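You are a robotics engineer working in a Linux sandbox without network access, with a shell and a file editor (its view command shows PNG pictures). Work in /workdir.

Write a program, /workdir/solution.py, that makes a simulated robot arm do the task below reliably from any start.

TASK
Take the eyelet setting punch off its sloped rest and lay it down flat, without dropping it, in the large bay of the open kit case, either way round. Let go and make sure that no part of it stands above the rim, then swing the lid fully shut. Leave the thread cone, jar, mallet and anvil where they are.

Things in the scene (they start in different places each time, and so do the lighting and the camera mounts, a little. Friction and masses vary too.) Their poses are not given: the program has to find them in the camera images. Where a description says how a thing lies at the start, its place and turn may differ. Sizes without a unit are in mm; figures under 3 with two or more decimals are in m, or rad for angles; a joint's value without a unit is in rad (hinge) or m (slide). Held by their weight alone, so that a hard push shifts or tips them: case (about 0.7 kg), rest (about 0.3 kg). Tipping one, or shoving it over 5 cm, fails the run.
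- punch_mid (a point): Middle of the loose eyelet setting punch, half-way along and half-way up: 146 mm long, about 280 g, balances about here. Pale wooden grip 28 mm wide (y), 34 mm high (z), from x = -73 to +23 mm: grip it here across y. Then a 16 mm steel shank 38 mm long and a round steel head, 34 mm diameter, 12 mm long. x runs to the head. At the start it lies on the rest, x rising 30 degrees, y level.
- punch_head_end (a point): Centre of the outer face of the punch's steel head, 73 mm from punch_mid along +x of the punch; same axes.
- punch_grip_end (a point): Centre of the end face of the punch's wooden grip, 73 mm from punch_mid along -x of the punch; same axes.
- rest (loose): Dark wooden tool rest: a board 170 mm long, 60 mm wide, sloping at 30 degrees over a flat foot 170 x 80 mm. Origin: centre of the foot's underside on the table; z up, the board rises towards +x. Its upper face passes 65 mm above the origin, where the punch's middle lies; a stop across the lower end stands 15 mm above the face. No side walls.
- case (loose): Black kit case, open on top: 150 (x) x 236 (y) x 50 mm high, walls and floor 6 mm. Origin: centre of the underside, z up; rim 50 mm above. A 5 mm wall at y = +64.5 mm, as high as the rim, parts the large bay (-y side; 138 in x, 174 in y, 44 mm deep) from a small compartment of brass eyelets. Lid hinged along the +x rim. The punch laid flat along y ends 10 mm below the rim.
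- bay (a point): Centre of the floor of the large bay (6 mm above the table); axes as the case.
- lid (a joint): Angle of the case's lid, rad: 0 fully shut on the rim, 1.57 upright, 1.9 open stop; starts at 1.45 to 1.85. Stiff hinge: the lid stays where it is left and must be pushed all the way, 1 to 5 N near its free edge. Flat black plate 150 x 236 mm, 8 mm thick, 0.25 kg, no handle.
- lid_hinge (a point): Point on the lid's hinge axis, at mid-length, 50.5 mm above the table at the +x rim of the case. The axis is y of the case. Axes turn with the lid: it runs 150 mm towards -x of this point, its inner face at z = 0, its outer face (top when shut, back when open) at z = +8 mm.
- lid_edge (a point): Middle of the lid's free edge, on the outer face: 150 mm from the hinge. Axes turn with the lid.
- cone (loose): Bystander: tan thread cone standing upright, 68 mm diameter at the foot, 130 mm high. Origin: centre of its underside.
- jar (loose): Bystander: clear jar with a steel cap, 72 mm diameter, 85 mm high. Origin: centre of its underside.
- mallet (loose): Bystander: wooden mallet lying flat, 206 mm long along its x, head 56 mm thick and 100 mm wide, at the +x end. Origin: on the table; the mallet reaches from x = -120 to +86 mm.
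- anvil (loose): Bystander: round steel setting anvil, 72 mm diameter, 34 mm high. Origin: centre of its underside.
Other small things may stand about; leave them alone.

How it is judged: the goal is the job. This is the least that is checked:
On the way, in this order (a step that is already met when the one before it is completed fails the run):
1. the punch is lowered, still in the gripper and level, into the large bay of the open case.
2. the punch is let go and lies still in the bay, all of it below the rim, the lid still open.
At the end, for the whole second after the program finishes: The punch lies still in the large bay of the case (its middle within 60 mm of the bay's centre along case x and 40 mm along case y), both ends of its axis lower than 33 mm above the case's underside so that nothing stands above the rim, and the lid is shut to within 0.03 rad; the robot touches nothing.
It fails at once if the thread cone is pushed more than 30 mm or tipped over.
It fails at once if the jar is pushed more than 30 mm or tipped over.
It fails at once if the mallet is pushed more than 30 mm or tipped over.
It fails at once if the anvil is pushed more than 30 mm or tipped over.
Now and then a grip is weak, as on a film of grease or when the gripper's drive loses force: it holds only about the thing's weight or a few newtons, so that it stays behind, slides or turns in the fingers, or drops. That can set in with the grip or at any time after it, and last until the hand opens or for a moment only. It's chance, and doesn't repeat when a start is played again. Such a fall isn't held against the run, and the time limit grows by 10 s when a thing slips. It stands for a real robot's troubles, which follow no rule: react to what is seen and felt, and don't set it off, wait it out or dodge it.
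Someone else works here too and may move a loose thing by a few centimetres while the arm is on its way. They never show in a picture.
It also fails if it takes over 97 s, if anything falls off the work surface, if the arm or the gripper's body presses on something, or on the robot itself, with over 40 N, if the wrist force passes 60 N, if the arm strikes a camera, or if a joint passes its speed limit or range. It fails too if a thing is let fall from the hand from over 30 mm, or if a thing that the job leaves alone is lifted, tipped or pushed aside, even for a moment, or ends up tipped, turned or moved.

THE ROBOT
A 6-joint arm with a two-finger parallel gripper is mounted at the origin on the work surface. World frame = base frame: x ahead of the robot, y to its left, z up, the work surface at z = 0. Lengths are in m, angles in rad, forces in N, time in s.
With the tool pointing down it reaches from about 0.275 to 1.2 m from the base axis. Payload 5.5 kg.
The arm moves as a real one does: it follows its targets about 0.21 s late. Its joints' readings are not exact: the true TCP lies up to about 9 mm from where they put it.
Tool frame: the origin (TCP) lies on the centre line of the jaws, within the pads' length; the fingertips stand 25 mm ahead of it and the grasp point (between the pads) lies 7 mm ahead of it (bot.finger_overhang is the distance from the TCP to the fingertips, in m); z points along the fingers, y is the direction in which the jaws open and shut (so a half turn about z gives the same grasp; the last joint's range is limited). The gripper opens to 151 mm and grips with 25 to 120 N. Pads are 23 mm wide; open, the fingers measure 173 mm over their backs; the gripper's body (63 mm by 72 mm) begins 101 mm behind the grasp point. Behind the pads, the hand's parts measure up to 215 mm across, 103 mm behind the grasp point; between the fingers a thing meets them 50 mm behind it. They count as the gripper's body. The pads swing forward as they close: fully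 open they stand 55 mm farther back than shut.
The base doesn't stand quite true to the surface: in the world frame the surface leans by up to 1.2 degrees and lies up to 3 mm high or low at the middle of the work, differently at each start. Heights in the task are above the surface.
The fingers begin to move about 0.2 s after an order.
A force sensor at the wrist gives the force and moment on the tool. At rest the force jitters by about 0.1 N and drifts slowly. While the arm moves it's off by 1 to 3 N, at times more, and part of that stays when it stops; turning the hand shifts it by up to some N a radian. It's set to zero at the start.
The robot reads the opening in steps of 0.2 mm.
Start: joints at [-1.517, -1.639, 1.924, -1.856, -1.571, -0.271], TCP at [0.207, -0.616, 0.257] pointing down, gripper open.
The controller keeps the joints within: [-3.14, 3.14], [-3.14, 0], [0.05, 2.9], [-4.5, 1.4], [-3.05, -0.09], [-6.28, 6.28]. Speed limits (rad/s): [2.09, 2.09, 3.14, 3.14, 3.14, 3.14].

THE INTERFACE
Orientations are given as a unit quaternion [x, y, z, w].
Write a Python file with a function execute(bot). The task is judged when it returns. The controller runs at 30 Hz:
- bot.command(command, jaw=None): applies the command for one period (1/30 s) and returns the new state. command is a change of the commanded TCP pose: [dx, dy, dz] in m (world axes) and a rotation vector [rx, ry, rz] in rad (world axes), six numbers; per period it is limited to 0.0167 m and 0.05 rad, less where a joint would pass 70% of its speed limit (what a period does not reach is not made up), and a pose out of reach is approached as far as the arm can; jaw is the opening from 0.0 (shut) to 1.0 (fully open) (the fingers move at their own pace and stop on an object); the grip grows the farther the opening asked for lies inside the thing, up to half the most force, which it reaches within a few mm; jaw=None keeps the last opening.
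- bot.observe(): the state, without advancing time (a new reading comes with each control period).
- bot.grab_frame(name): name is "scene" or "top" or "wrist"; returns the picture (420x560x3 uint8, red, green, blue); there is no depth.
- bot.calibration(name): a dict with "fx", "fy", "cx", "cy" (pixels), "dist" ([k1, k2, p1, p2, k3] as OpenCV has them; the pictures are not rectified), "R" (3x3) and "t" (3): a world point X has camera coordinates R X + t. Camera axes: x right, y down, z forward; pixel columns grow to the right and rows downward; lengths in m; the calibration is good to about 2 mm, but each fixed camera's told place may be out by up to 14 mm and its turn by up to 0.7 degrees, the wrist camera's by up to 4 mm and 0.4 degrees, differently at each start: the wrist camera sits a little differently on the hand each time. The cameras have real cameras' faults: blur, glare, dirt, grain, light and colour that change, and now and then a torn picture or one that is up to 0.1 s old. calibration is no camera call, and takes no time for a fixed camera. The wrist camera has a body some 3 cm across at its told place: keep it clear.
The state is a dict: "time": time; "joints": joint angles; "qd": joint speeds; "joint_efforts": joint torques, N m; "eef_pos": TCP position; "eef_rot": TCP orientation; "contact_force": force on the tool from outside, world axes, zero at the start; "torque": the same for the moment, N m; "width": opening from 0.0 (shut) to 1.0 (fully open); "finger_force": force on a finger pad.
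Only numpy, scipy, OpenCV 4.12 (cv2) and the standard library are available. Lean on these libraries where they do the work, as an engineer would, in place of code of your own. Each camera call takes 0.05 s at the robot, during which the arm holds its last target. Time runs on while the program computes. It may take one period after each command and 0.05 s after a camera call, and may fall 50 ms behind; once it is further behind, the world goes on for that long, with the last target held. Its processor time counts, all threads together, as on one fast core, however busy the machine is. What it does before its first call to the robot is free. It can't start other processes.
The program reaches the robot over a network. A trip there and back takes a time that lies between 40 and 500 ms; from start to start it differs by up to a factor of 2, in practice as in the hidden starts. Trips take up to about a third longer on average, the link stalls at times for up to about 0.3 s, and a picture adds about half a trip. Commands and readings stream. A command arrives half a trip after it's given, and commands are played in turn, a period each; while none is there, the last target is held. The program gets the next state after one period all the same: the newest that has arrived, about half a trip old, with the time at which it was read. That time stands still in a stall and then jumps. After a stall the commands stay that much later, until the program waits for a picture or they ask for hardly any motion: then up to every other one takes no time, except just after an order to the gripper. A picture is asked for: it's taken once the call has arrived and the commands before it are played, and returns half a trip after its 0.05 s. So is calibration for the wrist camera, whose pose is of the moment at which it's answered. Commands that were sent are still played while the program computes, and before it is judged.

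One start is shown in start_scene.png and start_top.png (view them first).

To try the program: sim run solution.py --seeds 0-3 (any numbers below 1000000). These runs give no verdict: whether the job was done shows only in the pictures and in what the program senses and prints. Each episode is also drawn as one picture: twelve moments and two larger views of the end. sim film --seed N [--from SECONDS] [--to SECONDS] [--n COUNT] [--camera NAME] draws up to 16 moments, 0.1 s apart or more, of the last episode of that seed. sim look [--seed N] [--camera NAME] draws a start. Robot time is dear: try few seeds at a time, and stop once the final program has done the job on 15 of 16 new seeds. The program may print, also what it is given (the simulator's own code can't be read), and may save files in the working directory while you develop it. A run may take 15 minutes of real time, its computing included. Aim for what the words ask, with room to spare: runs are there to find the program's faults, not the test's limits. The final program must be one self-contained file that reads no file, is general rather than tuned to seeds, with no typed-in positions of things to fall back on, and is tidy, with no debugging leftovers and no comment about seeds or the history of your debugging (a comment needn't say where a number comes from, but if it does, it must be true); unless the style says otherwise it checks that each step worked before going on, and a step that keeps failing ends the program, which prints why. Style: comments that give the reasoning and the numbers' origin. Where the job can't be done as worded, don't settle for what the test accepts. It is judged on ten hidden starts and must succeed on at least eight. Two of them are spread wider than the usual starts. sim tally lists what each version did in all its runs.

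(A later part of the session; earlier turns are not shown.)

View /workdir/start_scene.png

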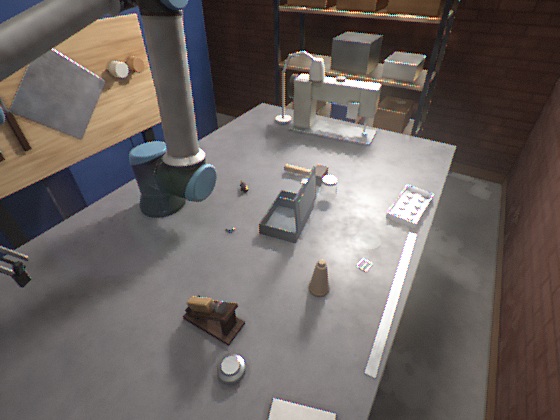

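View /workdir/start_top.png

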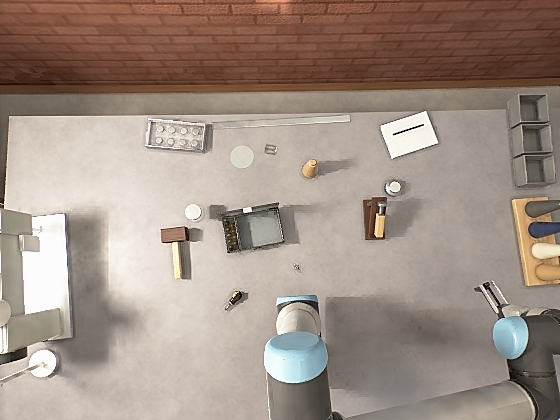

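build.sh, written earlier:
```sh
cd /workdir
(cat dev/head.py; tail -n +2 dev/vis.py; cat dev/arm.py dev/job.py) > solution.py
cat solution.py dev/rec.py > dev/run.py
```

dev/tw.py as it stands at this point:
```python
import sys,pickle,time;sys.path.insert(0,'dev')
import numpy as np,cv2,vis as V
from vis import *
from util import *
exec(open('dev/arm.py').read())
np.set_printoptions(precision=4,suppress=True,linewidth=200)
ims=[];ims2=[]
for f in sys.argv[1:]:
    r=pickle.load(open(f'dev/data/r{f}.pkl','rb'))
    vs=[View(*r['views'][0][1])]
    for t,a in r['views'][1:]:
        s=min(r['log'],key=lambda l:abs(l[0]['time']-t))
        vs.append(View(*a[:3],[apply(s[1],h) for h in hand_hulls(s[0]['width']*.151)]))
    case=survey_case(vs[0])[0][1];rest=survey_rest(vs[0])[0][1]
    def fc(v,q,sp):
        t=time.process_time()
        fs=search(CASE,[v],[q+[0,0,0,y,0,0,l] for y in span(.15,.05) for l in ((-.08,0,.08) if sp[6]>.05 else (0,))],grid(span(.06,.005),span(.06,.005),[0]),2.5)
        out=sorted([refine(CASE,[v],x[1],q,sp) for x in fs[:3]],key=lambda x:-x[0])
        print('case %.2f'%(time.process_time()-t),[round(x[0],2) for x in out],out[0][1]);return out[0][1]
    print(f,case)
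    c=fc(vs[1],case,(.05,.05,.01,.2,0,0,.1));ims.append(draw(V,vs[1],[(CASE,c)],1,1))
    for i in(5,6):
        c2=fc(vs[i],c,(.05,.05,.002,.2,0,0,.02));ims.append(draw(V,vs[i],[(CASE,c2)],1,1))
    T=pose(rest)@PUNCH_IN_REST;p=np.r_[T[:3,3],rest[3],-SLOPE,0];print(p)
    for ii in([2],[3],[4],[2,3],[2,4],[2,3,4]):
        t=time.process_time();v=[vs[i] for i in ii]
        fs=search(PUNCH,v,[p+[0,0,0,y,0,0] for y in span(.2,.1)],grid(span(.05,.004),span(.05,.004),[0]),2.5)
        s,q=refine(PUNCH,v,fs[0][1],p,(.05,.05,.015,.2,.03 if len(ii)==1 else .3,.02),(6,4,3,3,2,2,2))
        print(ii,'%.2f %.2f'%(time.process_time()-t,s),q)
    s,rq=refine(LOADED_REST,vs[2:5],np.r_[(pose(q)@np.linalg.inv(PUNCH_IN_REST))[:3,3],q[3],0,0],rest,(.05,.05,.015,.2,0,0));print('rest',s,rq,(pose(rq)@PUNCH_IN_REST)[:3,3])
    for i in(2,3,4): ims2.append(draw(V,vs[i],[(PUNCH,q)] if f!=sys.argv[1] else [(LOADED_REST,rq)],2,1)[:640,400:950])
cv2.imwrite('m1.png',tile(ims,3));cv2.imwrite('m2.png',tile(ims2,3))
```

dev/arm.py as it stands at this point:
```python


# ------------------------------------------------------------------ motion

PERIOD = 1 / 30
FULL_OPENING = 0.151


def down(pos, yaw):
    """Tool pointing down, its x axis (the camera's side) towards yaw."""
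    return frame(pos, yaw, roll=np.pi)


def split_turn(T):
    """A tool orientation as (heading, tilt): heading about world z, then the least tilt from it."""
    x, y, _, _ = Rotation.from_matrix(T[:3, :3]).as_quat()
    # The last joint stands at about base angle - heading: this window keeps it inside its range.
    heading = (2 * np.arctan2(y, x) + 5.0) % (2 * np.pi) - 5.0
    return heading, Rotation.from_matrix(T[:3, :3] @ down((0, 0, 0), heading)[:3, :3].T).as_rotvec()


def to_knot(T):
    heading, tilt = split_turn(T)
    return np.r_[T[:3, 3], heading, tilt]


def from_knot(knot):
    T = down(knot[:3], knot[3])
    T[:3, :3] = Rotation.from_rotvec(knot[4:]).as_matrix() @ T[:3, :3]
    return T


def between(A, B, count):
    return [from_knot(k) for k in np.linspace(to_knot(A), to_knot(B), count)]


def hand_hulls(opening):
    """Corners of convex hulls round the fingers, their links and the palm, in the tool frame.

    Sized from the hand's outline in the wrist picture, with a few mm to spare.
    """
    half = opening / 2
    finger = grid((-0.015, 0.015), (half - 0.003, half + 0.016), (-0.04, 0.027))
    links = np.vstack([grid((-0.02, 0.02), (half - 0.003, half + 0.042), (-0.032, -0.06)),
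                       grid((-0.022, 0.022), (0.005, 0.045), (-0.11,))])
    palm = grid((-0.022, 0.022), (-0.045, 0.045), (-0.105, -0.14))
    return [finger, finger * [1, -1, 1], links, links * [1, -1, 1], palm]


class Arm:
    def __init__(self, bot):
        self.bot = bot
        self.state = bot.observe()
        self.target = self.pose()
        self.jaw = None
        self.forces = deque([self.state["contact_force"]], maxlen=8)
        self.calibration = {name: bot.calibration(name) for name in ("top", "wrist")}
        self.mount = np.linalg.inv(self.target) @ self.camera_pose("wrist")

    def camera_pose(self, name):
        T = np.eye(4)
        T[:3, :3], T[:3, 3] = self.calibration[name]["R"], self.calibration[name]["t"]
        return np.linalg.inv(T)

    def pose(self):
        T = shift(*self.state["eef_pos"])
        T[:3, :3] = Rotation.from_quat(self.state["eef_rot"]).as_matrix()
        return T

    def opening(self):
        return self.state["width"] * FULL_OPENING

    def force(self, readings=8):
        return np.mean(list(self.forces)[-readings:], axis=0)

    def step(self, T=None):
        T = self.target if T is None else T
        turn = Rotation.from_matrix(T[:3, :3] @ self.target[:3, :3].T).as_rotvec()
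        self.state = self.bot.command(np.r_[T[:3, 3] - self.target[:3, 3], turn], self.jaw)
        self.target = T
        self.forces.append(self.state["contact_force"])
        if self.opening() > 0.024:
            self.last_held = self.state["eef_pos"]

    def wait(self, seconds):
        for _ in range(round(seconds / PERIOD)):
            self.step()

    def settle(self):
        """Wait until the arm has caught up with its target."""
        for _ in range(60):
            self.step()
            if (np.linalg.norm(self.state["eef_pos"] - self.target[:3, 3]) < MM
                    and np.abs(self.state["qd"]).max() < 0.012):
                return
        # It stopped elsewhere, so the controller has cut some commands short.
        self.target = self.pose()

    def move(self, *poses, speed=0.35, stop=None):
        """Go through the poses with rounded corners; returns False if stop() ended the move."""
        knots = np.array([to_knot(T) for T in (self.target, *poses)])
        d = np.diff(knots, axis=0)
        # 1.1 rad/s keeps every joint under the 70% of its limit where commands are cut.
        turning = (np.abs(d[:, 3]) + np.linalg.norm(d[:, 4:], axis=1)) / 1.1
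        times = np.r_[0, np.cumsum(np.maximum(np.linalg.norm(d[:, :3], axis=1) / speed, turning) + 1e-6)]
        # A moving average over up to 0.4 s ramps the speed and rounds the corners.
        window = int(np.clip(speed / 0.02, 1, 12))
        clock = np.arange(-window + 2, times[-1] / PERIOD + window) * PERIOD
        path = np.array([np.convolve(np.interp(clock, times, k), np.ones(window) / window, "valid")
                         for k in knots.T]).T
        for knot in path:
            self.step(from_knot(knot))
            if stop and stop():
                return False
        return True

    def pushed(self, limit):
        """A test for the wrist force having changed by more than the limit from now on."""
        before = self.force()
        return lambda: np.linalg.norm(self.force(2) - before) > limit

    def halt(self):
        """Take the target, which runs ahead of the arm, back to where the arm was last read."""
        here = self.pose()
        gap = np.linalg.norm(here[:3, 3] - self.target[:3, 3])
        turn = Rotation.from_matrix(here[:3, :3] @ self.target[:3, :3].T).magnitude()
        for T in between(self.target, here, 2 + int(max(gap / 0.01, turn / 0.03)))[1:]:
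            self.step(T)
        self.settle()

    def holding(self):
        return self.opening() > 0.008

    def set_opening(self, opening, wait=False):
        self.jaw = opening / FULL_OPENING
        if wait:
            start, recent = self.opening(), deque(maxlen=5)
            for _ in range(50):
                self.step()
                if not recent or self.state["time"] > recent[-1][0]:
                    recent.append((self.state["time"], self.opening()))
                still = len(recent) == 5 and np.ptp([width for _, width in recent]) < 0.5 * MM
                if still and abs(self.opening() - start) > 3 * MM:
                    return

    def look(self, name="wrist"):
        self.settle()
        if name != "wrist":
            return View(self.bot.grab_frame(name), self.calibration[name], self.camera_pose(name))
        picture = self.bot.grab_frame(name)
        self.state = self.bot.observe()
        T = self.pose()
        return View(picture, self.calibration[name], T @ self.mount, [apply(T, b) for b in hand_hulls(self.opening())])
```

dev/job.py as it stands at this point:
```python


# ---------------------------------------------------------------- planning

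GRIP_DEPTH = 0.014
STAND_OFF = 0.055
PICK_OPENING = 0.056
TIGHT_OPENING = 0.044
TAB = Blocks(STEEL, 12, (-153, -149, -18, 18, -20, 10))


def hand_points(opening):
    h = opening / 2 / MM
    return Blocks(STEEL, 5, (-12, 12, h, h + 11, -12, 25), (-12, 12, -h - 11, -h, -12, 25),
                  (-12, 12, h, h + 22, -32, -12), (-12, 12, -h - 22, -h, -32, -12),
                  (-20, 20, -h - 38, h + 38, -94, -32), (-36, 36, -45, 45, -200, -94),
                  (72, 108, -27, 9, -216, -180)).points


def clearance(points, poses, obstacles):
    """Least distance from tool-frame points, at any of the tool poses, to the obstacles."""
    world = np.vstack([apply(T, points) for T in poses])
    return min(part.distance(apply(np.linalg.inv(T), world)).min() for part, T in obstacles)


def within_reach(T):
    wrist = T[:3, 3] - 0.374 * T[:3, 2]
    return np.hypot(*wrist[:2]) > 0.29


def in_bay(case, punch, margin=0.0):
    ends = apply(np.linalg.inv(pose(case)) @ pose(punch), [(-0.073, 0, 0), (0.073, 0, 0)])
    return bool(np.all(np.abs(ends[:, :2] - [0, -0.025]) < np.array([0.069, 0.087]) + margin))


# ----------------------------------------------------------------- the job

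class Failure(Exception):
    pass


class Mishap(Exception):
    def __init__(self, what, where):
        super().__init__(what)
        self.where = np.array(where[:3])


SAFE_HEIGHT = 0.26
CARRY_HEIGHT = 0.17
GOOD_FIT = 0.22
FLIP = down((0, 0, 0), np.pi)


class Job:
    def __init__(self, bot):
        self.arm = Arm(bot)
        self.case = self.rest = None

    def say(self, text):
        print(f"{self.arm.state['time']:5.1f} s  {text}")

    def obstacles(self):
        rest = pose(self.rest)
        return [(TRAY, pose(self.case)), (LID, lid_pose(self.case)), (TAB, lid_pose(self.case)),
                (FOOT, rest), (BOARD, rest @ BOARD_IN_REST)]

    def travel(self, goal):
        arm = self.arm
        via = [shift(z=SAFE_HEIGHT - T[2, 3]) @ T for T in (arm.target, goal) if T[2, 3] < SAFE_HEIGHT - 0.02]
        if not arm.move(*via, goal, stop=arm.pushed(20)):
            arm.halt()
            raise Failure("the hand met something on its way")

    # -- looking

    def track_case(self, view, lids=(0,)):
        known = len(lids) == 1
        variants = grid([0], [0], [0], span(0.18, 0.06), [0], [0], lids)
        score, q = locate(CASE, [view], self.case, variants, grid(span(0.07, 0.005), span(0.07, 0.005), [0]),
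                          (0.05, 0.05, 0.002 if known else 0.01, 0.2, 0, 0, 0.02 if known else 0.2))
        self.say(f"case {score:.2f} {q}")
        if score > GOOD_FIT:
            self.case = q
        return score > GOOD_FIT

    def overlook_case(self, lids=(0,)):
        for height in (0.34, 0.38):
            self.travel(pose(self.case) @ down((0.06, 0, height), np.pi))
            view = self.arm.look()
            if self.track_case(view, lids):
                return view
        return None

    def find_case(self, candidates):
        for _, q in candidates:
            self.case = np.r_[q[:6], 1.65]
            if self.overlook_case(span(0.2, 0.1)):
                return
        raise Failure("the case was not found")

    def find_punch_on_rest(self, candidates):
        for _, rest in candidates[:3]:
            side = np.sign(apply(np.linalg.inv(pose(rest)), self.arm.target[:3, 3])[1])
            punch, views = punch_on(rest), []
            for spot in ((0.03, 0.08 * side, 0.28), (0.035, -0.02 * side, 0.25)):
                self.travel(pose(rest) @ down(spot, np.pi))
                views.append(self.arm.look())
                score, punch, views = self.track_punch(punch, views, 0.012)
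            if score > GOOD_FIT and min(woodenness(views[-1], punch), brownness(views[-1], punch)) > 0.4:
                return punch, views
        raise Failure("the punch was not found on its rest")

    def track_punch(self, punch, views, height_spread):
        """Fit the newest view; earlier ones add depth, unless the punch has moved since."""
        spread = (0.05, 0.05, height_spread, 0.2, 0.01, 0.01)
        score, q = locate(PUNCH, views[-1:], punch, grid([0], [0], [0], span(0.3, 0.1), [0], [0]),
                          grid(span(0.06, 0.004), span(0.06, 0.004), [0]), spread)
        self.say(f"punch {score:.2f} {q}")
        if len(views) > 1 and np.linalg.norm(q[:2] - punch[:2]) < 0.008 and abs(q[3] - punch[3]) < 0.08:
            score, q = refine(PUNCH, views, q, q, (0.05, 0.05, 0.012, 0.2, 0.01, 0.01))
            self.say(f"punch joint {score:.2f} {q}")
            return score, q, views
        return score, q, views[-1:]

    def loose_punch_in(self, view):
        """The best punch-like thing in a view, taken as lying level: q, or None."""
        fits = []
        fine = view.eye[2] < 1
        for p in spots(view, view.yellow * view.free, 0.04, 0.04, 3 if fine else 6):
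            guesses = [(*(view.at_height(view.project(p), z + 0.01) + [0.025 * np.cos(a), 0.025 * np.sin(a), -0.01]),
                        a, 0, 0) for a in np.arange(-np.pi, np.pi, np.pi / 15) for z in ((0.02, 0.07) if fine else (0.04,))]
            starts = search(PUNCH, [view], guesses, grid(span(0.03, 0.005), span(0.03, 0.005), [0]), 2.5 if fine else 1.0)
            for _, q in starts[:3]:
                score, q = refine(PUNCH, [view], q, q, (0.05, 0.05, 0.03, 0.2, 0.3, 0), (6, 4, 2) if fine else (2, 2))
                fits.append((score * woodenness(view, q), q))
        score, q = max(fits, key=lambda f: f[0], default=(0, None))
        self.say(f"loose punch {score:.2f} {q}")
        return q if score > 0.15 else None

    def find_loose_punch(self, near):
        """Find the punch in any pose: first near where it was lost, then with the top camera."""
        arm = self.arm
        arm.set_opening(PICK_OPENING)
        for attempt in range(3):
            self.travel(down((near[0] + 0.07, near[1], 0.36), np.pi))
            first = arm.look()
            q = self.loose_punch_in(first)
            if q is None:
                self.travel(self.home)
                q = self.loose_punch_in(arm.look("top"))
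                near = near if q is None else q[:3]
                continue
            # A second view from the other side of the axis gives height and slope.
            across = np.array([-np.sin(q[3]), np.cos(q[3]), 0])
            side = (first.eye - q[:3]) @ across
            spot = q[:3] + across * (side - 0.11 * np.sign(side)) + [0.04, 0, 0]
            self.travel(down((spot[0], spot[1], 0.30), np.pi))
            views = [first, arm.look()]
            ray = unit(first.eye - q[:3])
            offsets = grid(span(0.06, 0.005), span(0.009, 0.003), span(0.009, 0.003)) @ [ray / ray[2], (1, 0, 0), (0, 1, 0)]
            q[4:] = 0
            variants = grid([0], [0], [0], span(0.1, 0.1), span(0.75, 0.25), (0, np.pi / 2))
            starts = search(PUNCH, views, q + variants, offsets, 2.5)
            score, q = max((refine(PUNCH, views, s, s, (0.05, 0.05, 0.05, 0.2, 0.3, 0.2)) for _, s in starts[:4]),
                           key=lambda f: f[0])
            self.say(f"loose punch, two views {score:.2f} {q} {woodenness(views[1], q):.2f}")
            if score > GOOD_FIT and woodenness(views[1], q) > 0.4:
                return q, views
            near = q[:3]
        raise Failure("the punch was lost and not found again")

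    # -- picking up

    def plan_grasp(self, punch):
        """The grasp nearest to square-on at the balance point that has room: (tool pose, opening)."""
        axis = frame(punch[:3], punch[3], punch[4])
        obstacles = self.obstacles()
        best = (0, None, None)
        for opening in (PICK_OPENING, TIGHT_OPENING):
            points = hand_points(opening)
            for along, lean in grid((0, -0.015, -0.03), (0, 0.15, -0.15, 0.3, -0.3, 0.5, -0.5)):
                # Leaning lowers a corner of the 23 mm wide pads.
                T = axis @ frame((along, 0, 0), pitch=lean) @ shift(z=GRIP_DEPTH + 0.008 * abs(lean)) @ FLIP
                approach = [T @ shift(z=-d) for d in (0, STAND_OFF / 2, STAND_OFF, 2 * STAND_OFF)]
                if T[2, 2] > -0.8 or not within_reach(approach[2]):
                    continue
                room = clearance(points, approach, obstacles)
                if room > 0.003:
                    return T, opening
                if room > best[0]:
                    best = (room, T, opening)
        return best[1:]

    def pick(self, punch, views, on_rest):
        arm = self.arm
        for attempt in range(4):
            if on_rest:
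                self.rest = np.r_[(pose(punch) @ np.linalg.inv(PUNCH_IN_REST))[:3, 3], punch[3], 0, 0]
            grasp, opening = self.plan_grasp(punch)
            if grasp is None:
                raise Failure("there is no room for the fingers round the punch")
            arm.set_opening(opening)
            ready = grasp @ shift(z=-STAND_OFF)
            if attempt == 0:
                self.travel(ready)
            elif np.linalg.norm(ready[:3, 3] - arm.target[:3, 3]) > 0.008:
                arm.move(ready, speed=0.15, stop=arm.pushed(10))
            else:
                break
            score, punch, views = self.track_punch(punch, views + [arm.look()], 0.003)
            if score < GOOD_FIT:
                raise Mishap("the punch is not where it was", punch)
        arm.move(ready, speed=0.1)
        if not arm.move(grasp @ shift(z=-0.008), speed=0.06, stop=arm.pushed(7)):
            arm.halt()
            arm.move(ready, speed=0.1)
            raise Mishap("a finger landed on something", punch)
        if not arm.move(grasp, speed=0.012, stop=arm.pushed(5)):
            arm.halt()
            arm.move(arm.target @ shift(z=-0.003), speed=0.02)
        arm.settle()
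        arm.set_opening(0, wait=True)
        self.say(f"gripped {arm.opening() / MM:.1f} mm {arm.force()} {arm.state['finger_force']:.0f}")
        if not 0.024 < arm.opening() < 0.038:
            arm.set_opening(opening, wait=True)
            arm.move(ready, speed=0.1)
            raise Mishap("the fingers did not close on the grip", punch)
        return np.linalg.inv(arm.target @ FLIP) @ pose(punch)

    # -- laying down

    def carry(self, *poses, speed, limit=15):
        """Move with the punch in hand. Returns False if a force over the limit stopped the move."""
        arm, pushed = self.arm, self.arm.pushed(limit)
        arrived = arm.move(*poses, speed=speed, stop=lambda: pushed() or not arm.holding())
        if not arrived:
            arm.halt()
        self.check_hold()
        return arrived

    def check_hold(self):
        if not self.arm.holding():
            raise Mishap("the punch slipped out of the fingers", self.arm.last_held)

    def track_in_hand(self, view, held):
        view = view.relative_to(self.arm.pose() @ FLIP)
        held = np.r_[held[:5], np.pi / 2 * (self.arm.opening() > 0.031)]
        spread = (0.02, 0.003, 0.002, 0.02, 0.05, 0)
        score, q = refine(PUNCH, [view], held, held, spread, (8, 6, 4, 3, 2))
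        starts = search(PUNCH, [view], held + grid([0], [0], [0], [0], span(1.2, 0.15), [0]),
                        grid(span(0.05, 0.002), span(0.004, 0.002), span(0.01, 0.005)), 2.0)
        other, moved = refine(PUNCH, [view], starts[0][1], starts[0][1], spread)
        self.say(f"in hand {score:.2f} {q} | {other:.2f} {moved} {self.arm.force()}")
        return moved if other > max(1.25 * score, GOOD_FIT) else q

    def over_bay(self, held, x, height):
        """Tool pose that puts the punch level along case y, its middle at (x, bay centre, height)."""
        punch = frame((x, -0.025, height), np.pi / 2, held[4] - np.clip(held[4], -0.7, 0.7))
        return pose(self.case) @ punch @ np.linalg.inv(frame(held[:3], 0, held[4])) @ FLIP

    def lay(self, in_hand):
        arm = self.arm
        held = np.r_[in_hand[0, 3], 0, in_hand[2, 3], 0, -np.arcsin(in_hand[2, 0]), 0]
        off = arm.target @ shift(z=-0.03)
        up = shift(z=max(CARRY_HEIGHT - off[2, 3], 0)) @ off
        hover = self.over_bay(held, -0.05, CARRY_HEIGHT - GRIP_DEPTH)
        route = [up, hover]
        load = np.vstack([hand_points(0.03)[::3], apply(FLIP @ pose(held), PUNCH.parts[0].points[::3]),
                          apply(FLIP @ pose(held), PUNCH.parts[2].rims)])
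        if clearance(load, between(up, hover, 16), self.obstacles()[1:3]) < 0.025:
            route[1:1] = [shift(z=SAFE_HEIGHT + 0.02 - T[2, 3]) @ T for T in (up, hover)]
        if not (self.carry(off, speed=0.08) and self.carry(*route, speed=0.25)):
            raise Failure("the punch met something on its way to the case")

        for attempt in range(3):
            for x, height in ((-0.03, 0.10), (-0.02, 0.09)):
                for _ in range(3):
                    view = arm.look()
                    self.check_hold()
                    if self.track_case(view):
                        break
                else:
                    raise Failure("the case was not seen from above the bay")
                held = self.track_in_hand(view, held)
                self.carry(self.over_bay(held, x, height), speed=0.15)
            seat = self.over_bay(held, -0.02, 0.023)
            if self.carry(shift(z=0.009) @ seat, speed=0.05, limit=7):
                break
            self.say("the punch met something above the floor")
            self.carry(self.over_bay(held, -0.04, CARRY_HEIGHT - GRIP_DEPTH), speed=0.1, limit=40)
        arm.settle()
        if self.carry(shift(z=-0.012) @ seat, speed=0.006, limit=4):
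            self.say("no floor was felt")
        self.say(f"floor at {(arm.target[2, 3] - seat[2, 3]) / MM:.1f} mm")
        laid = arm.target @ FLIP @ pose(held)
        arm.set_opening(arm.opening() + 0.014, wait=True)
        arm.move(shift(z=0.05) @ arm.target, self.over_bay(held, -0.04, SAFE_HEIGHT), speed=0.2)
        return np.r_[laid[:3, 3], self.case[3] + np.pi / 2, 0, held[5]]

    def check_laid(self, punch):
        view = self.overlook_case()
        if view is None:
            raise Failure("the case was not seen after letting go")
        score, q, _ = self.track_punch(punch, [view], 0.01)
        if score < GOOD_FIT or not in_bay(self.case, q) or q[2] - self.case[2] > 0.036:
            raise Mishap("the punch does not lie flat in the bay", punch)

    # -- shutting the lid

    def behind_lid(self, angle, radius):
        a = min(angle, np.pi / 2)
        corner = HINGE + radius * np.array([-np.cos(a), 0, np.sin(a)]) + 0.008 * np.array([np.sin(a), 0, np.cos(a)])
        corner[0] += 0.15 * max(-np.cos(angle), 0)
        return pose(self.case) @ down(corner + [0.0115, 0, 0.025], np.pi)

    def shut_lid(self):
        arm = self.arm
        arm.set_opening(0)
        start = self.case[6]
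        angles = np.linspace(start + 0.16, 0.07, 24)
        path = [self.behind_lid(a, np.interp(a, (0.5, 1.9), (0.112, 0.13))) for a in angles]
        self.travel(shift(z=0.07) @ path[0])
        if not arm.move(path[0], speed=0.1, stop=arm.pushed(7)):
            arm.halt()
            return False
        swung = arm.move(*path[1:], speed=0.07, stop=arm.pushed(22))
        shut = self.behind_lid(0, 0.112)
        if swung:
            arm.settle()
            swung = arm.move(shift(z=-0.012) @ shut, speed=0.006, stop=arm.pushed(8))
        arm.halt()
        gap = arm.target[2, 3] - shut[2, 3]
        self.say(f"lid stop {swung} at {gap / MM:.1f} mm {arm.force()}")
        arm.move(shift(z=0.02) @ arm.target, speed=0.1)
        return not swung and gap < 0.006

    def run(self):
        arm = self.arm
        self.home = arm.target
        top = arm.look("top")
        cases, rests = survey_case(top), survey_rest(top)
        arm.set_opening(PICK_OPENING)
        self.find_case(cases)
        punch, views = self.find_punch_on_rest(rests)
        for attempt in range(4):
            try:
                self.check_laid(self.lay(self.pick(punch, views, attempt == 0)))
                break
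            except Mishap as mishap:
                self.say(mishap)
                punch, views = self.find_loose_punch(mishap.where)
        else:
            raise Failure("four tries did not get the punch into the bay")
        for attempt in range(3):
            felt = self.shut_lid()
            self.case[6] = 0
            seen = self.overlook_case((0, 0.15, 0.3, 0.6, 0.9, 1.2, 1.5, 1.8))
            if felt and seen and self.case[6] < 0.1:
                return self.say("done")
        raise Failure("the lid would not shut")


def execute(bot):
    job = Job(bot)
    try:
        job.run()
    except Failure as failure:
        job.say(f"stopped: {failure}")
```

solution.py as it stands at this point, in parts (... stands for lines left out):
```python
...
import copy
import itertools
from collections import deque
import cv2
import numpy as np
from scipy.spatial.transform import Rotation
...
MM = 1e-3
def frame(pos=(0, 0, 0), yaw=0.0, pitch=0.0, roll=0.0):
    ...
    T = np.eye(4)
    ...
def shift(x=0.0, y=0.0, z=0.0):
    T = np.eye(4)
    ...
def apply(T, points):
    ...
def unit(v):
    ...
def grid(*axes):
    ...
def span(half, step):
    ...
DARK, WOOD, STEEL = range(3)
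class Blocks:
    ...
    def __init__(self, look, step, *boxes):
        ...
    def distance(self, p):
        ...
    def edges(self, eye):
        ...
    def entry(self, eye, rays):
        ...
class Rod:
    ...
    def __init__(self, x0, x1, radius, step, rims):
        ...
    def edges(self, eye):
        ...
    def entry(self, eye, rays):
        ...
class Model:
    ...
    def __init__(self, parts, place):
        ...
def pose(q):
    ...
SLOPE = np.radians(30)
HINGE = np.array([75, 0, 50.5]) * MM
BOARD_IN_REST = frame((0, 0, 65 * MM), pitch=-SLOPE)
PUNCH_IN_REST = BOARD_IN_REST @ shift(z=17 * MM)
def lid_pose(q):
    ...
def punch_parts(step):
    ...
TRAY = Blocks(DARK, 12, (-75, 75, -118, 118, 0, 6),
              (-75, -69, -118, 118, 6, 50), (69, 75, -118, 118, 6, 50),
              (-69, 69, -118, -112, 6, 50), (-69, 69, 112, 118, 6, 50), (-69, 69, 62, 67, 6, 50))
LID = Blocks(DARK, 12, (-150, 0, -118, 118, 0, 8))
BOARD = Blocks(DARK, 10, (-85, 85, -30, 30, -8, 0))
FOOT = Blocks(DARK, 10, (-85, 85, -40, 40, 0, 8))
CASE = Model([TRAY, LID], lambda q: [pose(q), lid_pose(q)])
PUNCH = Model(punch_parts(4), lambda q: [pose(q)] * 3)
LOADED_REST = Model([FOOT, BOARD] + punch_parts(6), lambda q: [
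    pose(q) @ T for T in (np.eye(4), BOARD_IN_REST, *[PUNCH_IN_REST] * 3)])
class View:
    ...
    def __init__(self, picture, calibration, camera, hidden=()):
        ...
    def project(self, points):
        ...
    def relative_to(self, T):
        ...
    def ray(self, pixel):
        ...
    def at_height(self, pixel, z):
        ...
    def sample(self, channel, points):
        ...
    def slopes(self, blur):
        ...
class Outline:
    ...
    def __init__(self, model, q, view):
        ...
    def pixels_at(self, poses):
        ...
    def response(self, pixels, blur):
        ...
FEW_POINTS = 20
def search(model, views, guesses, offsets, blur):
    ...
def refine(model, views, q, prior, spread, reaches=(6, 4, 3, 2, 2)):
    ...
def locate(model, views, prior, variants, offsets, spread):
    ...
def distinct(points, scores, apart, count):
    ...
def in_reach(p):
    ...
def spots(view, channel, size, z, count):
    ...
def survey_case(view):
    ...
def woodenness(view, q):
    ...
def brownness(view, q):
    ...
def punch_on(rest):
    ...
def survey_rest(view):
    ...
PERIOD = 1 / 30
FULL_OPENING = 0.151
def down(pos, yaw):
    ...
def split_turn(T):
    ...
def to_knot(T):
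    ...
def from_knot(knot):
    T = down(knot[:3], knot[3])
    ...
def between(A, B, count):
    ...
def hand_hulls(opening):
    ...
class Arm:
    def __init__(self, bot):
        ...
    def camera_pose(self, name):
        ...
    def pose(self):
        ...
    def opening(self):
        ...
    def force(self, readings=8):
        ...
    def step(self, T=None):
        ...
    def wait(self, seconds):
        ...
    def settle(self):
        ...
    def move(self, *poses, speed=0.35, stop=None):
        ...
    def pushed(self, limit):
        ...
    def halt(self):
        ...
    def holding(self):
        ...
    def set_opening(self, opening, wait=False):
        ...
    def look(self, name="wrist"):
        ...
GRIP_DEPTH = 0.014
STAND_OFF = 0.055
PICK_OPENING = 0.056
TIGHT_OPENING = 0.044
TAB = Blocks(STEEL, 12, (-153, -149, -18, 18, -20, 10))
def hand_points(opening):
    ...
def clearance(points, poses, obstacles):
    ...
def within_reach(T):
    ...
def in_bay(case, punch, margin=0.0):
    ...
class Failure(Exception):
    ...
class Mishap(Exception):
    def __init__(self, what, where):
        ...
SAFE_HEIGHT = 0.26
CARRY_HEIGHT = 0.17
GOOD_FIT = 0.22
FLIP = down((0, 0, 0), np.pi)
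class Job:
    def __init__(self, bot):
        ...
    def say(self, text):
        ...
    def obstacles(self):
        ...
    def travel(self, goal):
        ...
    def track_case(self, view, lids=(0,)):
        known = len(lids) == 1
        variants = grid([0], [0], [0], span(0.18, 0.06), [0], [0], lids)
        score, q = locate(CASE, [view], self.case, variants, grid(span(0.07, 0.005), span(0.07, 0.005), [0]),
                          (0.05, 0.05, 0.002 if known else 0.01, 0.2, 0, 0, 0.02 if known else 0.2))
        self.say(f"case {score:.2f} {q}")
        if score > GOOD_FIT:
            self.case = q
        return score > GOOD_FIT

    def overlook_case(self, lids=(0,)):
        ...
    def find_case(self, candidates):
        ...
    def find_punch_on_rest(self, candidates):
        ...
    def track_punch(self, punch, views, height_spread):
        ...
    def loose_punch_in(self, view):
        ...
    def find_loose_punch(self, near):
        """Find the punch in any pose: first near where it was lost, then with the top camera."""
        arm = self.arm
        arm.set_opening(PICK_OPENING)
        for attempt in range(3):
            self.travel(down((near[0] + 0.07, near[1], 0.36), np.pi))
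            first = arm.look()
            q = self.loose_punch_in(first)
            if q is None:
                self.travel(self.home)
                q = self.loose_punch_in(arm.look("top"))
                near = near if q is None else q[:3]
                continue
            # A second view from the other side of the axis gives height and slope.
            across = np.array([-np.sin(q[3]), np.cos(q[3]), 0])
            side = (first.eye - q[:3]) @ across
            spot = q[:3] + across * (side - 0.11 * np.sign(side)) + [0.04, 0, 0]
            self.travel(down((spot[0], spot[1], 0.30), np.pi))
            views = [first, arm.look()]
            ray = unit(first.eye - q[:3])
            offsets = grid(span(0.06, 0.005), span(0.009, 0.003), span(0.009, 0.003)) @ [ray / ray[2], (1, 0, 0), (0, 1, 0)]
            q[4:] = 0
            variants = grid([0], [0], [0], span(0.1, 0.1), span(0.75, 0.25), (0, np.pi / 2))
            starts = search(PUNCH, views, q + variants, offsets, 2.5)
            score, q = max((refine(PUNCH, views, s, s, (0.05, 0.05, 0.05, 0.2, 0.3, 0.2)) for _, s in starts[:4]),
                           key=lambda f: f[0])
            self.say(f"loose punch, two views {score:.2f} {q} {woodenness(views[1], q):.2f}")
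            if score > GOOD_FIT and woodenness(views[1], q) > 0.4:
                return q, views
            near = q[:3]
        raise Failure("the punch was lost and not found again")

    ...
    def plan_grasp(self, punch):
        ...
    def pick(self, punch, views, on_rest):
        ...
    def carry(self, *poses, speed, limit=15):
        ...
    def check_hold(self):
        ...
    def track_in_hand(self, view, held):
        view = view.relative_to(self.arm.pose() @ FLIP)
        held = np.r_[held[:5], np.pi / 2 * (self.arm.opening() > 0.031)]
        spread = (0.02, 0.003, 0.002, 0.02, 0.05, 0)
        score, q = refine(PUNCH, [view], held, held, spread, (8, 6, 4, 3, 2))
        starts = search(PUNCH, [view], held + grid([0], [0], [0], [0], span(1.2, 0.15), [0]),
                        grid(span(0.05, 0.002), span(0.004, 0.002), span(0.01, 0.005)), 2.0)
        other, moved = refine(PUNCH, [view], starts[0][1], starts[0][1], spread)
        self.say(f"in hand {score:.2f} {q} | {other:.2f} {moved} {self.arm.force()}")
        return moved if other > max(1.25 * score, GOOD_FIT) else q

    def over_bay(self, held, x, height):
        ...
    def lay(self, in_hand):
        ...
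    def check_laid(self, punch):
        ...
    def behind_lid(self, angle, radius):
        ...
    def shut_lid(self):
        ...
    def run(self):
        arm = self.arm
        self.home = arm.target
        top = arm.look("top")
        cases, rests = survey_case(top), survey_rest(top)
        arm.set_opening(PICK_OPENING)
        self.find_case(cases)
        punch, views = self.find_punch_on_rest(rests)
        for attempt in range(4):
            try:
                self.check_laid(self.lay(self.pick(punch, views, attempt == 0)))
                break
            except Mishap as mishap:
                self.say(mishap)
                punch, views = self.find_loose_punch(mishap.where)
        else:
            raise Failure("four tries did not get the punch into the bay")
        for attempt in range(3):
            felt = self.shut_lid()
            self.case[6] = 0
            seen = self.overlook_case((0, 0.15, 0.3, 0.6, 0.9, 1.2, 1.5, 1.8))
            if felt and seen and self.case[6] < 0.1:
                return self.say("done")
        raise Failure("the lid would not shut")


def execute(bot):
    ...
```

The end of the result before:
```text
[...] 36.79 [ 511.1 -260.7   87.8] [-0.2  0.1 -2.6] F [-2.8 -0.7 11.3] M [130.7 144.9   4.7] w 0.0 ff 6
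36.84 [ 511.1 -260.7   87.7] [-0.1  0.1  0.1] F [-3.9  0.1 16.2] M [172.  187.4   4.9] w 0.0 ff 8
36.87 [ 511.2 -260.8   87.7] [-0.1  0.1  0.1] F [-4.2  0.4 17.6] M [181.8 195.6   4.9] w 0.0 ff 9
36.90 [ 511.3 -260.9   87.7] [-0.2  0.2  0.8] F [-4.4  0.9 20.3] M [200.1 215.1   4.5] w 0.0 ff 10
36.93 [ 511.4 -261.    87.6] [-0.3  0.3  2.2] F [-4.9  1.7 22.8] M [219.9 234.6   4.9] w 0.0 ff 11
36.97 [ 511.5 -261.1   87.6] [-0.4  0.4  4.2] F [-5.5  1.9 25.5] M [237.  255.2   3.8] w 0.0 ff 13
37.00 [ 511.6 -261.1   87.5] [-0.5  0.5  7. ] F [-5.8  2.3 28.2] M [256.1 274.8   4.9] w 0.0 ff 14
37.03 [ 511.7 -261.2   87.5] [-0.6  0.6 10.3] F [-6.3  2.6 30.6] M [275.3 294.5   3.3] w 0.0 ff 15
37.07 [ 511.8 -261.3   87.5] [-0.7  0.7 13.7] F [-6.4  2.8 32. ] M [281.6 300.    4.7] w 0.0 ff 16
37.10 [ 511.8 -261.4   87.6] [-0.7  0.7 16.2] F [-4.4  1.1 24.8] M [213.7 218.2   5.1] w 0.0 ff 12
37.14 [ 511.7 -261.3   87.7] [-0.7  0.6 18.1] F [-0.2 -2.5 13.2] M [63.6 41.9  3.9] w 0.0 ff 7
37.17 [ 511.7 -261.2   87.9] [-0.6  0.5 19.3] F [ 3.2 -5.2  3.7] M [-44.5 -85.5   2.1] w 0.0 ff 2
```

```bash
cd /workdir; python3 - <<'E'
s=open('dev/arm.py').read()
s=s.replace('''    def pushed(self''','''    def feel(self, goal, limit):
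        """Creep straight to the goal; returns True if a contact over the limit stopped it.

        Hard contact builds about 16 N per mm (measured), and a reading can be half a second
        old. So the target may lead the last reading by only 1.6 mm, which bounds the force
        near 26 N however late the news comes. A crawl beyond that overcomes sticking.
        """
        self.settle()
        start, pushed = self.target, self.pushed(limit)
        way = goal[:3, 3] - start[:3, 3]
        length, direction, gone = np.linalg.norm(way), unit(way), 0.0
        while gone < length:
            read = (self.state["eef_pos"] - start[:3, 3]) @ direction
            gone += np.clip(read + 1.6 * MM - gone, 0.02 * MM, 0.4 * MM)
            self.step(shift(*direction * gone) @ start)
            if pushed():
                self.halt()
                return True
        self.settle()
        return pushed()

    def pushed(self''').replace("self.opening() > 0.024","self.opening() > 0.022")
open('dev/arm.py','w').write(s)
s=open('dev/job.py').read()
s=s.replace("grasp @ shift(z=-0.008), speed","grasp @ shift(z=-0.003), speed")
s=s.replace('''        if not arm.move(grasp, speed=0.012, stop=arm.pushed(5)):
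            arm.halt()
            arm.move(arm.target @ shift(z=-0.003), speed=0.02)
        arm.settle()
''','''        if arm.feel(grasp, 4):
            self.say("touched")
            arm.move(arm.target @ shift(z=-0.003), speed=0.02)
            arm.settle()
''')
s=s.replace("0.024 < arm.opening()","0.022 < arm.opening()").replace("> 0.031","> 0.029")
s=s.replace('''        arm.settle()
        if self.carry(shift(z=-0.012) @ seat, speed=0.006, limit=4):
            self.say("no floor was felt")
''','''        if not arm.feel(shift(z=-0.012) @ seat, 4):
            self.say("no floor was felt")
        self.check_hold()
''').replace("shift(z=0.009) @ seat","shift(z=0.008) @ seat")
s=s.replace('''            arm.settle()
            swung = arm.move(shift(z=-0.012) @ shut, speed=0.006, stop=arm.pushed(8))
        arm.halt()
''','''            swung = not arm.feel(shift(z=-0.012) @ shut, 11)
        else:
            arm.halt()
''').replace("start + 0.16, 0.07","start + 0.16, 0.10").replace("gap < 0.006","gap < 0.009")
open('dev/job.py','w').write(s)
E
sh dev/build.sh; sim run dev/run.py --seeds 9-12
```

```text
seed 9: ran (41.63 s, 2.19 s of it while the program computed)
  peaks (forces smoothed over 0.04 s; joint_speed as a share of its limit): {'wrist_N': 22.52, 'joint_speed': 0.49}; upsets: ['case was moved 22 mm at 18.9 s']
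  printed:
      5.3 s  case 0.38 [0.448 0.353 0.002 0.185 0.    0.    1.453]
      8.5 s  punch 0.53 [ 0.597 -0.294  0.08  -0.081 -0.522 -0.004]
     10.0 s  punch 0.55 [ 0.597 -0.293  0.085 -0.079 -0.521 -0.001]
     10.0 s  punch joint 0.57 [ 0.597 -0.293  0.084 -0.08  -0.518 -0.003]
     12.3 s  punch 0.51 [ 0.597 -0.295  0.086 -0.075 -0.519 -0.003]
     12.3 s  punch joint 0.51 [ 0.597 -0.293  0.084 -0.081 -0.519 -0.001]
     15.5 s  gripped 26.0 mm [-1.975 -1.193  3.79 ] 60
     19.9 s  case 0.34 [0.428 0.338 0.003 0.184 0.    0.    1.456]
     19.9 s  in hand 0.40 [-0.     0.001 -0.013  0.009  0.046  0.   ] | 0.39 [-0.     0.001 -0.013  0.004  0.039  0.   ] [-0.252 -0.207 -2.382]
     21.5 s  case 0.35 [0.429 0.338 0.003 0.178 0.    0.    1.457]
     21.5 s  in hand 0.42 [-0.     0.002 -0.013  0.015  0.06   0.   ] | 0.42 [-0.001  0.002 -0.013  0.015  0.059  0.   ] [-0.27  -0.465 -3.027]
     25.1 s  floor at 3.0 mm
     30.0 s  case 0.45 [0.428 0.342 0.003 0.185 0.    0.    1.462]
     30.0 s  punch 0.51 [ 0.413  0.315  0.027  1.777 -0.     0.   ]
     37.6 s  lid stop False at 1.4 mm [-4.953 -1.998  8.33 ]
     40.0 s  case 0.41 [0.429 0.342 0.001 0.184 0.    0.    0.022]
     40.0 s  done
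    REC /workdir/dev/data/r646081.pkl
seed 10: ran (45.57 s, 2.18 s of it while the program computed)
  peaks (forces smoothed over 0.04 s; joint_speed as a share of its limit): {'wrist_N': 23.46, 'joint_speed': 0.49}
  printed:
      4.7 s  case 0.55 [ 0.463 -0.244  0.002 -0.252  0.     0.     1.681]
      7.8 s  punch 0.54 [ 0.596  0.248  0.08   0.189 -0.523  0.003]
      9.6 s  punch 0.61 [ 0.594  0.248  0.084  0.194 -0.523  0.002]
      9.6 s  punch joint 0.61 [ 0.595  0.248  0.081  0.188 -0.522  0.006]
     11.9 s  punch 0.54 [ 0.596  0.247  0.085  0.187 -0.522  0.006]
     11.9 s  punch joint 0.59 [ 0.595  0.247  0.084  0.189 -0.525  0.011]
     15.6 s  gripped 26.2 mm [0.681 1.138 2.695] 60
     19.8 s  case 0.48 [ 0.463 -0.239  0.003 -0.252  0.     0.     1.671]
     19.8 s  in hand 0.46 [-0.    -0.002 -0.013 -0.003 -0.008  0.   ] | 0.47 [-0.    -0.002 -0.013 -0.002 -0.006  0.   ] [-0.041  0.156 -3.01 ]
     21.6 s  case 0.53 [ 0.463 -0.239  0.005 -0.254  0.     0.     1.671]
     21.6 s  in hand 0.49 [-0.    -0.002 -0.013 -0.004 -0.017  0.   ] | 0.49 [-0.    -0.002 -0.013 -0.003 -0.013  0.   ] [ 0.064  0.056 -3.088]
     27.2 s  floor at -3.5 mm
     32.4 s  case 0.53 [ 0.463 -0.244  0.004 -0.256  0.     0.     1.67 ]
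     32.4 s  punch 0.60 [ 0.438 -0.263  0.022  1.308 -0.    -0.   ]
     41.2 s  lid stop False at 1.6 mm [-2.055  2.284  9.381]
     43.8 s  case 0.60 [ 0.462 -0.245 -0.    -0.252  0.     0.    -0.007]
     43.8 s  done
    REC /workdir/dev/data/r420974.pkl
seed 11: ran (45.98 s, 2.12 s of it while the program computed)
  peaks (forces smoothed over 0.04 s; joint_speed as a share of its limit): {'wrist_N': 24.61, 'joint_speed': 0.57}
  printed:
      4.8 s  case 0.52 [ 0.362 -0.28   0.002 -0.336  0.     0.     1.685]
      7.5 s  punch 0.53 [ 0.463  0.156  0.072 -0.306 -0.523  0.002]
      9.2 s  punch 0.57 [ 0.46   0.155  0.075 -0.319 -0.523  0.002]
      9.2 s  punch joint 0.56 [ 0.461  0.155  0.076 -0.316 -0.525  0.005]
     11.6 s  punch 0.51 [ 0.46   0.154  0.078 -0.31  -0.524  0.005]
     11.6 s  punch joint 0.55 [ 0.461  0.155  0.078 -0.313 -0.527  0.008]
     15.4 s  gripped 26.2 mm [-1.009  1.323  1.858] 60
     19.5 s  case 0.37 [ 0.355 -0.279  0.001 -0.331  0.     0.     1.681]
     19.5 s  in hand 0.49 [-0.     0.002 -0.013 -0.001 -0.009  0.   ] | 0.48 [ 0.001  0.002 -0.017  0.005  0.035  0.   ] [-0.462  0.087 -2.042]
     21.2 s  case 0.53 [ 0.354 -0.278  0.003 -0.336  0.     0.     1.682]
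     21.2 s  in hand 0.48 [-0.     0.002 -0.013  0.001 -0.013  0.   ] | 0.46 [ 0.002  0.002 -0.017  0.003  0.016  0.   ] [-0.492  0.087 -2.294]
     27.2 s  floor at -5.0 mm
     32.4 s  case 0.55 [ 0.362 -0.279  0.003 -0.341  0.     0.     1.68 ]
     32.4 s  punch 0.63 [ 0.335 -0.296  0.02   1.235 -0.    -0.003]
     41.7 s  lid stop False at 0.1 mm [-3.508  3.375  8.659]
     44.2 s  case 0.62 [ 0.361 -0.28  -0.    -0.339  0.     0.    -0.032]
     44.2 s  done
    REC /workdir/dev/data/r847175.pkl
seed 12: ran (44.49 s, 2.32 s of it while the program computed)
  peaks (forces smoothed over 0.04 s; joint_speed as a share of its limit): {'wrist_N': 25.22, 'joint_speed': 0.57}
  printed:
      5.6 s  case 0.49 [ 0.413  0.213  0.001 -0.233  0.     0.     1.475]
      8.8 s  punch 0.52 [ 0.532 -0.299  0.082 -0.108 -0.522 -0.004]
     10.5 s  punch 0.56 [ 0.532 -0.298  0.087 -0.098 -0.523 -0.006]
     10.5 s  punch joint 0.57 [ 0.531 -0.298  0.086 -0.1   -0.524 -0.012]
     13.0 s  punch 0.52 [ 0.528 -0.299  0.09  -0.092 -0.524 -0.012]
     13.0 s  punch joint 0.54 [ 0.531 -0.298  0.086 -0.098 -0.525 -0.011]
     16.7 s  gripped 26.2 mm [1.069 0.396 2.176] 60
     21.7 s  case 0.29 [ 0.413  0.212 -0.    -0.231  0.     0.     1.464]
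     21.7 s  in hand 0.45 [-0.001 -0.001 -0.012  0.006  0.031  0.   ] | 0.45 [-0.001 -0.001 -0.012  0.006  0.031  0.   ] [-0.434  0.372 -2.376]
     23.5 s  case 0.46 [ 0.414  0.212 -0.002 -0.235  0.     0.     1.471]
     23.5 s  in hand 0.45 [-0.001 -0.    -0.012  0.008  0.035  0.   ] | 0.45 [-0.001 -0.    -0.012  0.008  0.037  0.   ] [-0.427  0.279 -2.301]
     26.9 s  floor at 5.8 mm
     32.3 s  case 0.49 [ 0.413  0.213 -0.001 -0.234  0.     0.     1.476]
     32.3 s  punch 0.54 [ 0.387  0.195  0.024  1.336 -0.    -0.   ]
     40.2 s  lid stop False at 3.7 mm [-3.63   0.395  8.51 ]
     42.8 s  case 0.53 [ 0.414  0.213  0.002 -0.234  0.     0.     0.002]
     42.8 s  done
    REC /workdir/dev/data/r294104.pkl
seed 9 drawn, picture: /workdir/pics/film_9_9.png
seed 10 drawn, picture: /workdir/pics/film_9_10.png
seed 11 drawn, picture: /workdir/pics/film_9_11.png
seed 12 drawn, picture: /workdir/pics/film_9_12.png
4 run
```

```bash
cd /workdir; python3 - <<'E'
s=open('dev/job.py').read()
s=s.replace("0.002 if known else 0.01","0.0005 if known else 0.01").replace("shift(z=0.008) @ seat","shift(z=0.010) @ seat")
s=s.replace('''        return moved if other > max(1.25 * score, GOOD_FIT) else q
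''','''        if other > max(1.25 * score, GOOD_FIT):
            return moved
        if abs(q[4] - held[4]) < 0.09:
            q[[2, 4]] = held[[2, 4]]
        return q
''')
s=s.replace('''        arm.set_opening(PICK_OPENING)
        for attempt in range(3):''','''        arm.move(shift(z=0.06) @ arm.target, speed=0.2)
        arm.set_opening(PICK_OPENING)
        for attempt in range(3):''')
open('dev/job.py','w').write(s)
E
cat > dev/drop.py <<'E'


def _install_drop():
    st = Arm.step
    S = dict(n=0, fire=None)
    def step(self, T=None):
        if S['fire'] is None and self.jaw == 0 and self.state['finger_force'] > 30:
            S['n'] += 1
            if S['n'] > DROP_AT: S['fire'] = 0; print('   DROP', self.state['time'], self.state['eef_pos'])
        if S['fire'] is not None and S['fire'] < 12:
            S['fire'] += 1
            j = self.jaw; self.jaw = 0.034 / FULL_OPENING; st(self, T); self.jaw = j
        else: st(self, T)
    Arm.step = step
_install_drop()
E
cat >> dev/build.sh <<'E'
for n in 15 30 55 85 125 170; do (cat solution.py; echo "DROP_AT=$n"; cat dev/drop.py dev/rec.py) > dev/drop$n.py; done
E
sh dev/build.sh; F='grep -v -e "  case 0" -e "in hand" -e drawn'; (sim run dev/drop30.py --seeds 14; sim run dev/drop55.py --seeds 15; sim run dev/drop85.py --seeds 16; sim run dev/drop125.py --seeds 17) | grep -v -e "  case 0" -e "in hand"
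```

```text
seed 14: stopped at 97.01 s: out of time (97.01 s, 3.88 s of it while the program computed)
  peaks (forces smoothed over 0.04 s; joint_speed as a share of its limit): {'wrist_N': 13.13, 'joint_speed': 0.5}
  printed:
      6.7 s  punch 0.50 [ 0.487 -0.152  0.078 -0.022 -0.522 -0.003]
      8.3 s  punch 0.53 [ 0.487 -0.152  0.081 -0.009 -0.522 -0.004]
      8.3 s  punch joint 0.55 [ 0.487 -0.152  0.08  -0.017 -0.522 -0.008]
     10.4 s  punch 0.43 [ 0.488 -0.153  0.083 -0.013 -0.521 -0.008]
     10.4 s  punch joint 0.48 [ 0.487 -0.152  0.081 -0.016 -0.523 -0.007]
     13.8 s  gripped 26.4 mm [-1.799 -0.413  7.448] 62
       DROP 14.6583 [ 0.466 -0.152  0.121]
     16.6 s  the punch slipped out of the fingers
     19.3 s  loose punch 0.39 [ 0.304 -0.123  0.022 -2.895 -0.098  0.   ]
     21.5 s  loose punch, two views 0.43 [ 0.304 -0.127  0.023 -2.867 -0.036  0.099] 1.00
     26.7 s  punch 0.41 [ 0.301 -0.13   0.022 -2.866 -0.036  0.099]
     26.7 s  punch joint 0.38 [ 0.304 -0.13   0.02  -2.865 -0.036  0.1  ]
     30.0 s  gripped 25.8 mm [-0.101  0.814  9.04 ] 61
     37.7 s  the punch met something above the floor
     43.3 s  the punch met something above the floor
     48.9 s  the punch met something above the floor
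     75.3 s  floor at 24.8 mm
     80.4 s  punch 0.46 [ 0.437  0.104  0.039  1.828 -0.     0.   ]
     80.4 s  the punch does not lie flat in the bay
     82.6 s  loose punch 0.58 [ 0.452  0.053  0.032 -1.317 -0.235  0.   ]
     84.2 s  loose punch, two views 0.59 [ 0.451  0.053  0.042 -1.318 -0.31   0.006] 0.98
     87.9 s  punch 0.51 [ 0.45   0.048  0.044 -1.316 -0.311  0.006]
     87.9 s  punch joint 0.49 [ 0.45   0.052  0.047 -1.33  -0.313  0.009]
     91.1 s  gripped 26.0 mm [0.011 1.943 4.233] 60
    REC /workdir/dev/data/r535068.pkl
seed 14 drawn, picture: /workdir/pics/film_10_14.png
1 run
seed 15: ran (62.92 s, 2.62 s of it while the program computed)
  peaks (forces smoothed over 0.04 s; joint_speed as a share of its limit): {'wrist_N': 50.93, 'joint_speed': 0.51}
  printed:
      7.5 s  punch 0.54 [ 0.458  0.149  0.078 -0.428 -0.522  0.002]
      9.2 s  punch 0.58 [ 0.456  0.15   0.081 -0.434 -0.523  0.001]
      9.2 s  punch joint 0.57 [ 0.456  0.149  0.08  -0.432 -0.523  0.003]
     11.5 s  punch 0.49 [ 0.454  0.15   0.082 -0.43  -0.524  0.004]
     11.5 s  punch joint 0.58 [ 0.456  0.15   0.08  -0.432 -0.523  0.01 ]
     15.1 s  gripped 26.0 mm [ 0.021 -0.122  5.139] 60
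       DROP 16.75 [0.43  0.071 0.169]
     19.0 s  the punch slipped out of the fingers
     21.9 s  loose punch 0.46 [ 0.384 -0.111  0.069 -3.125 -0.387  0.   ]
     23.8 s  loose punch, two views 0.54 [ 0.389 -0.111  0.008 -3.135  0.016  1.602] 0.84
     29.0 s  punch 0.45 [ 0.383 -0.104  0.009 -3.14   0.016  1.602]
     30.1 s  punch 0.45 [ 0.383 -0.104  0.009 -3.137  0.015  1.602]
     30.1 s  punch joint 0.48 [ 0.383 -0.104  0.009 -3.139  0.014  1.603]
     33.5 s  gripped 32.1 mm [-0.555 -0.316  6.056] 59
     47.8 s  floor at -4.0 mm
     52.8 s  punch 0.50 [ 0.431 -0.282  0.019  1.246 -0.     1.571]
     60.3 s  lid stop False at 12.2 mm [-7.352  7.243 43.291]
     61.4 s  stopped: the hand met something on its way
    REC /workdir/dev/data/r186330.pkl
seed 15 drawn, picture: /workdir/pics/film_11_15.png
1 run
seed 16: ran (44.98 s, 3.53 s of it while the program computed)
  peaks (forces smoothed over 0.04 s; joint_speed as a share of its limit): {'wrist_N': 30.07, 'joint_speed': 0.49}; upsets: ['case was moved 20 mm at 18.5 s']
  printed:
      7.9 s  punch 0.52 [ 0.604 -0.106  0.084  0.605 -0.522 -0.003]
      9.7 s  punch 0.53 [ 0.603 -0.106  0.088  0.611 -0.522 -0.003]
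      9.7 s  punch joint 0.56 [ 0.603 -0.106  0.088  0.608 -0.521 -0.005]
     12.1 s  punch 0.49 [ 0.6   -0.11   0.09   0.613 -0.522 -0.005]
     12.1 s  punch joint 0.47 [ 0.6   -0.108  0.09   0.616 -0.522  0.003]
     15.8 s  gripped 26.0 mm [-0.276  1.251  2.261] 60
       DROP 18.425 [0.531 0.102 0.279]
     20.0 s  the punch slipped out of the fingers
     23.5 s  loose punch 0.49 [ 0.54   0.192  0.032  1.298 -0.036  0.   ]
     25.5 s  loose punch, two views 0.64 [ 0.539  0.192  0.028  1.348 -0.04   1.55 ] 1.00
     29.3 s  punch 0.63 [ 0.535  0.194  0.027  1.347 -0.041  1.552]
     29.3 s  punch joint 0.44 [ 0.535  0.194  0.028  1.35  -0.043  1.554]
     30.9 s  punch 0.58 [ 0.534  0.195  0.026  1.35  -0.042  1.554]
     30.9 s  punch joint 0.46 [ 0.535  0.194  0.026  1.348 -0.044  1.551]
     33.1 s  a finger landed on something
     37.1 s  loose punch 0.50 [ 0.533  0.191  0.03   1.319 -0.071  0.   ]
     39.1 s  loose punch, two views 0.62 [ 0.534  0.19   0.027  1.353 -0.041  1.585] 1.00
     43.4 s  punch 0.59 [ 0.53   0.192  0.025  1.358 -0.04   1.585]
     43.4 s  punch joint 0.42 [ 0.53   0.192  0.024  1.356 -0.04   1.583]
     43.4 s  stopped: there is no room for the fingers round the punch
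    REC /workdir/dev/data/r587311.pkl
seed 16 drawn, picture: /workdir/pics/film_12_16.png
1 run
seed 17: ran (28.36 s, 2.18 s of it while the program computed)
  peaks (forces smoothed over 0.04 s; joint_speed as a share of its limit): {'wrist_N': 6.93, 'joint_speed': 0.52}
  printed:
      7.4 s  punch 0.54 [ 0.517  0.235  0.077  0.113 -0.523  0.002]
      9.2 s  punch 0.62 [ 0.515  0.233  0.085  0.113 -0.522 -0.   ]
      9.2 s  punch joint 0.60 [ 0.516  0.233  0.085  0.113 -0.522  0.001]
     11.5 s  punch 0.52 [ 0.517  0.232  0.087  0.12  -0.523  0.001]
     11.5 s  punch joint 0.56 [ 0.516  0.233  0.086  0.113 -0.525  0.005]
     15.1 s  gripped 26.0 mm [ 0.889 -0.714  2.819] 60
       DROP 19.6 [ 0.427 -0.219  0.167]
     20.8 s  the punch slipped out of the fingers
     24.5 s  loose punch 0.54 [ 0.506 -0.214  0.028  1.46   0.     0.   ]
     26.4 s  loose punch, two views 0.65 [ 0.507 -0.213  0.022  1.463 -0.041  1.497] 1.00
     26.4 s  stopped: there is no room for the fingers round the punch
    REC /workdir/dev/data/r126786.pkl
seed 17 drawn, picture: /workdir/pics/film_13_17.png
1 run
```

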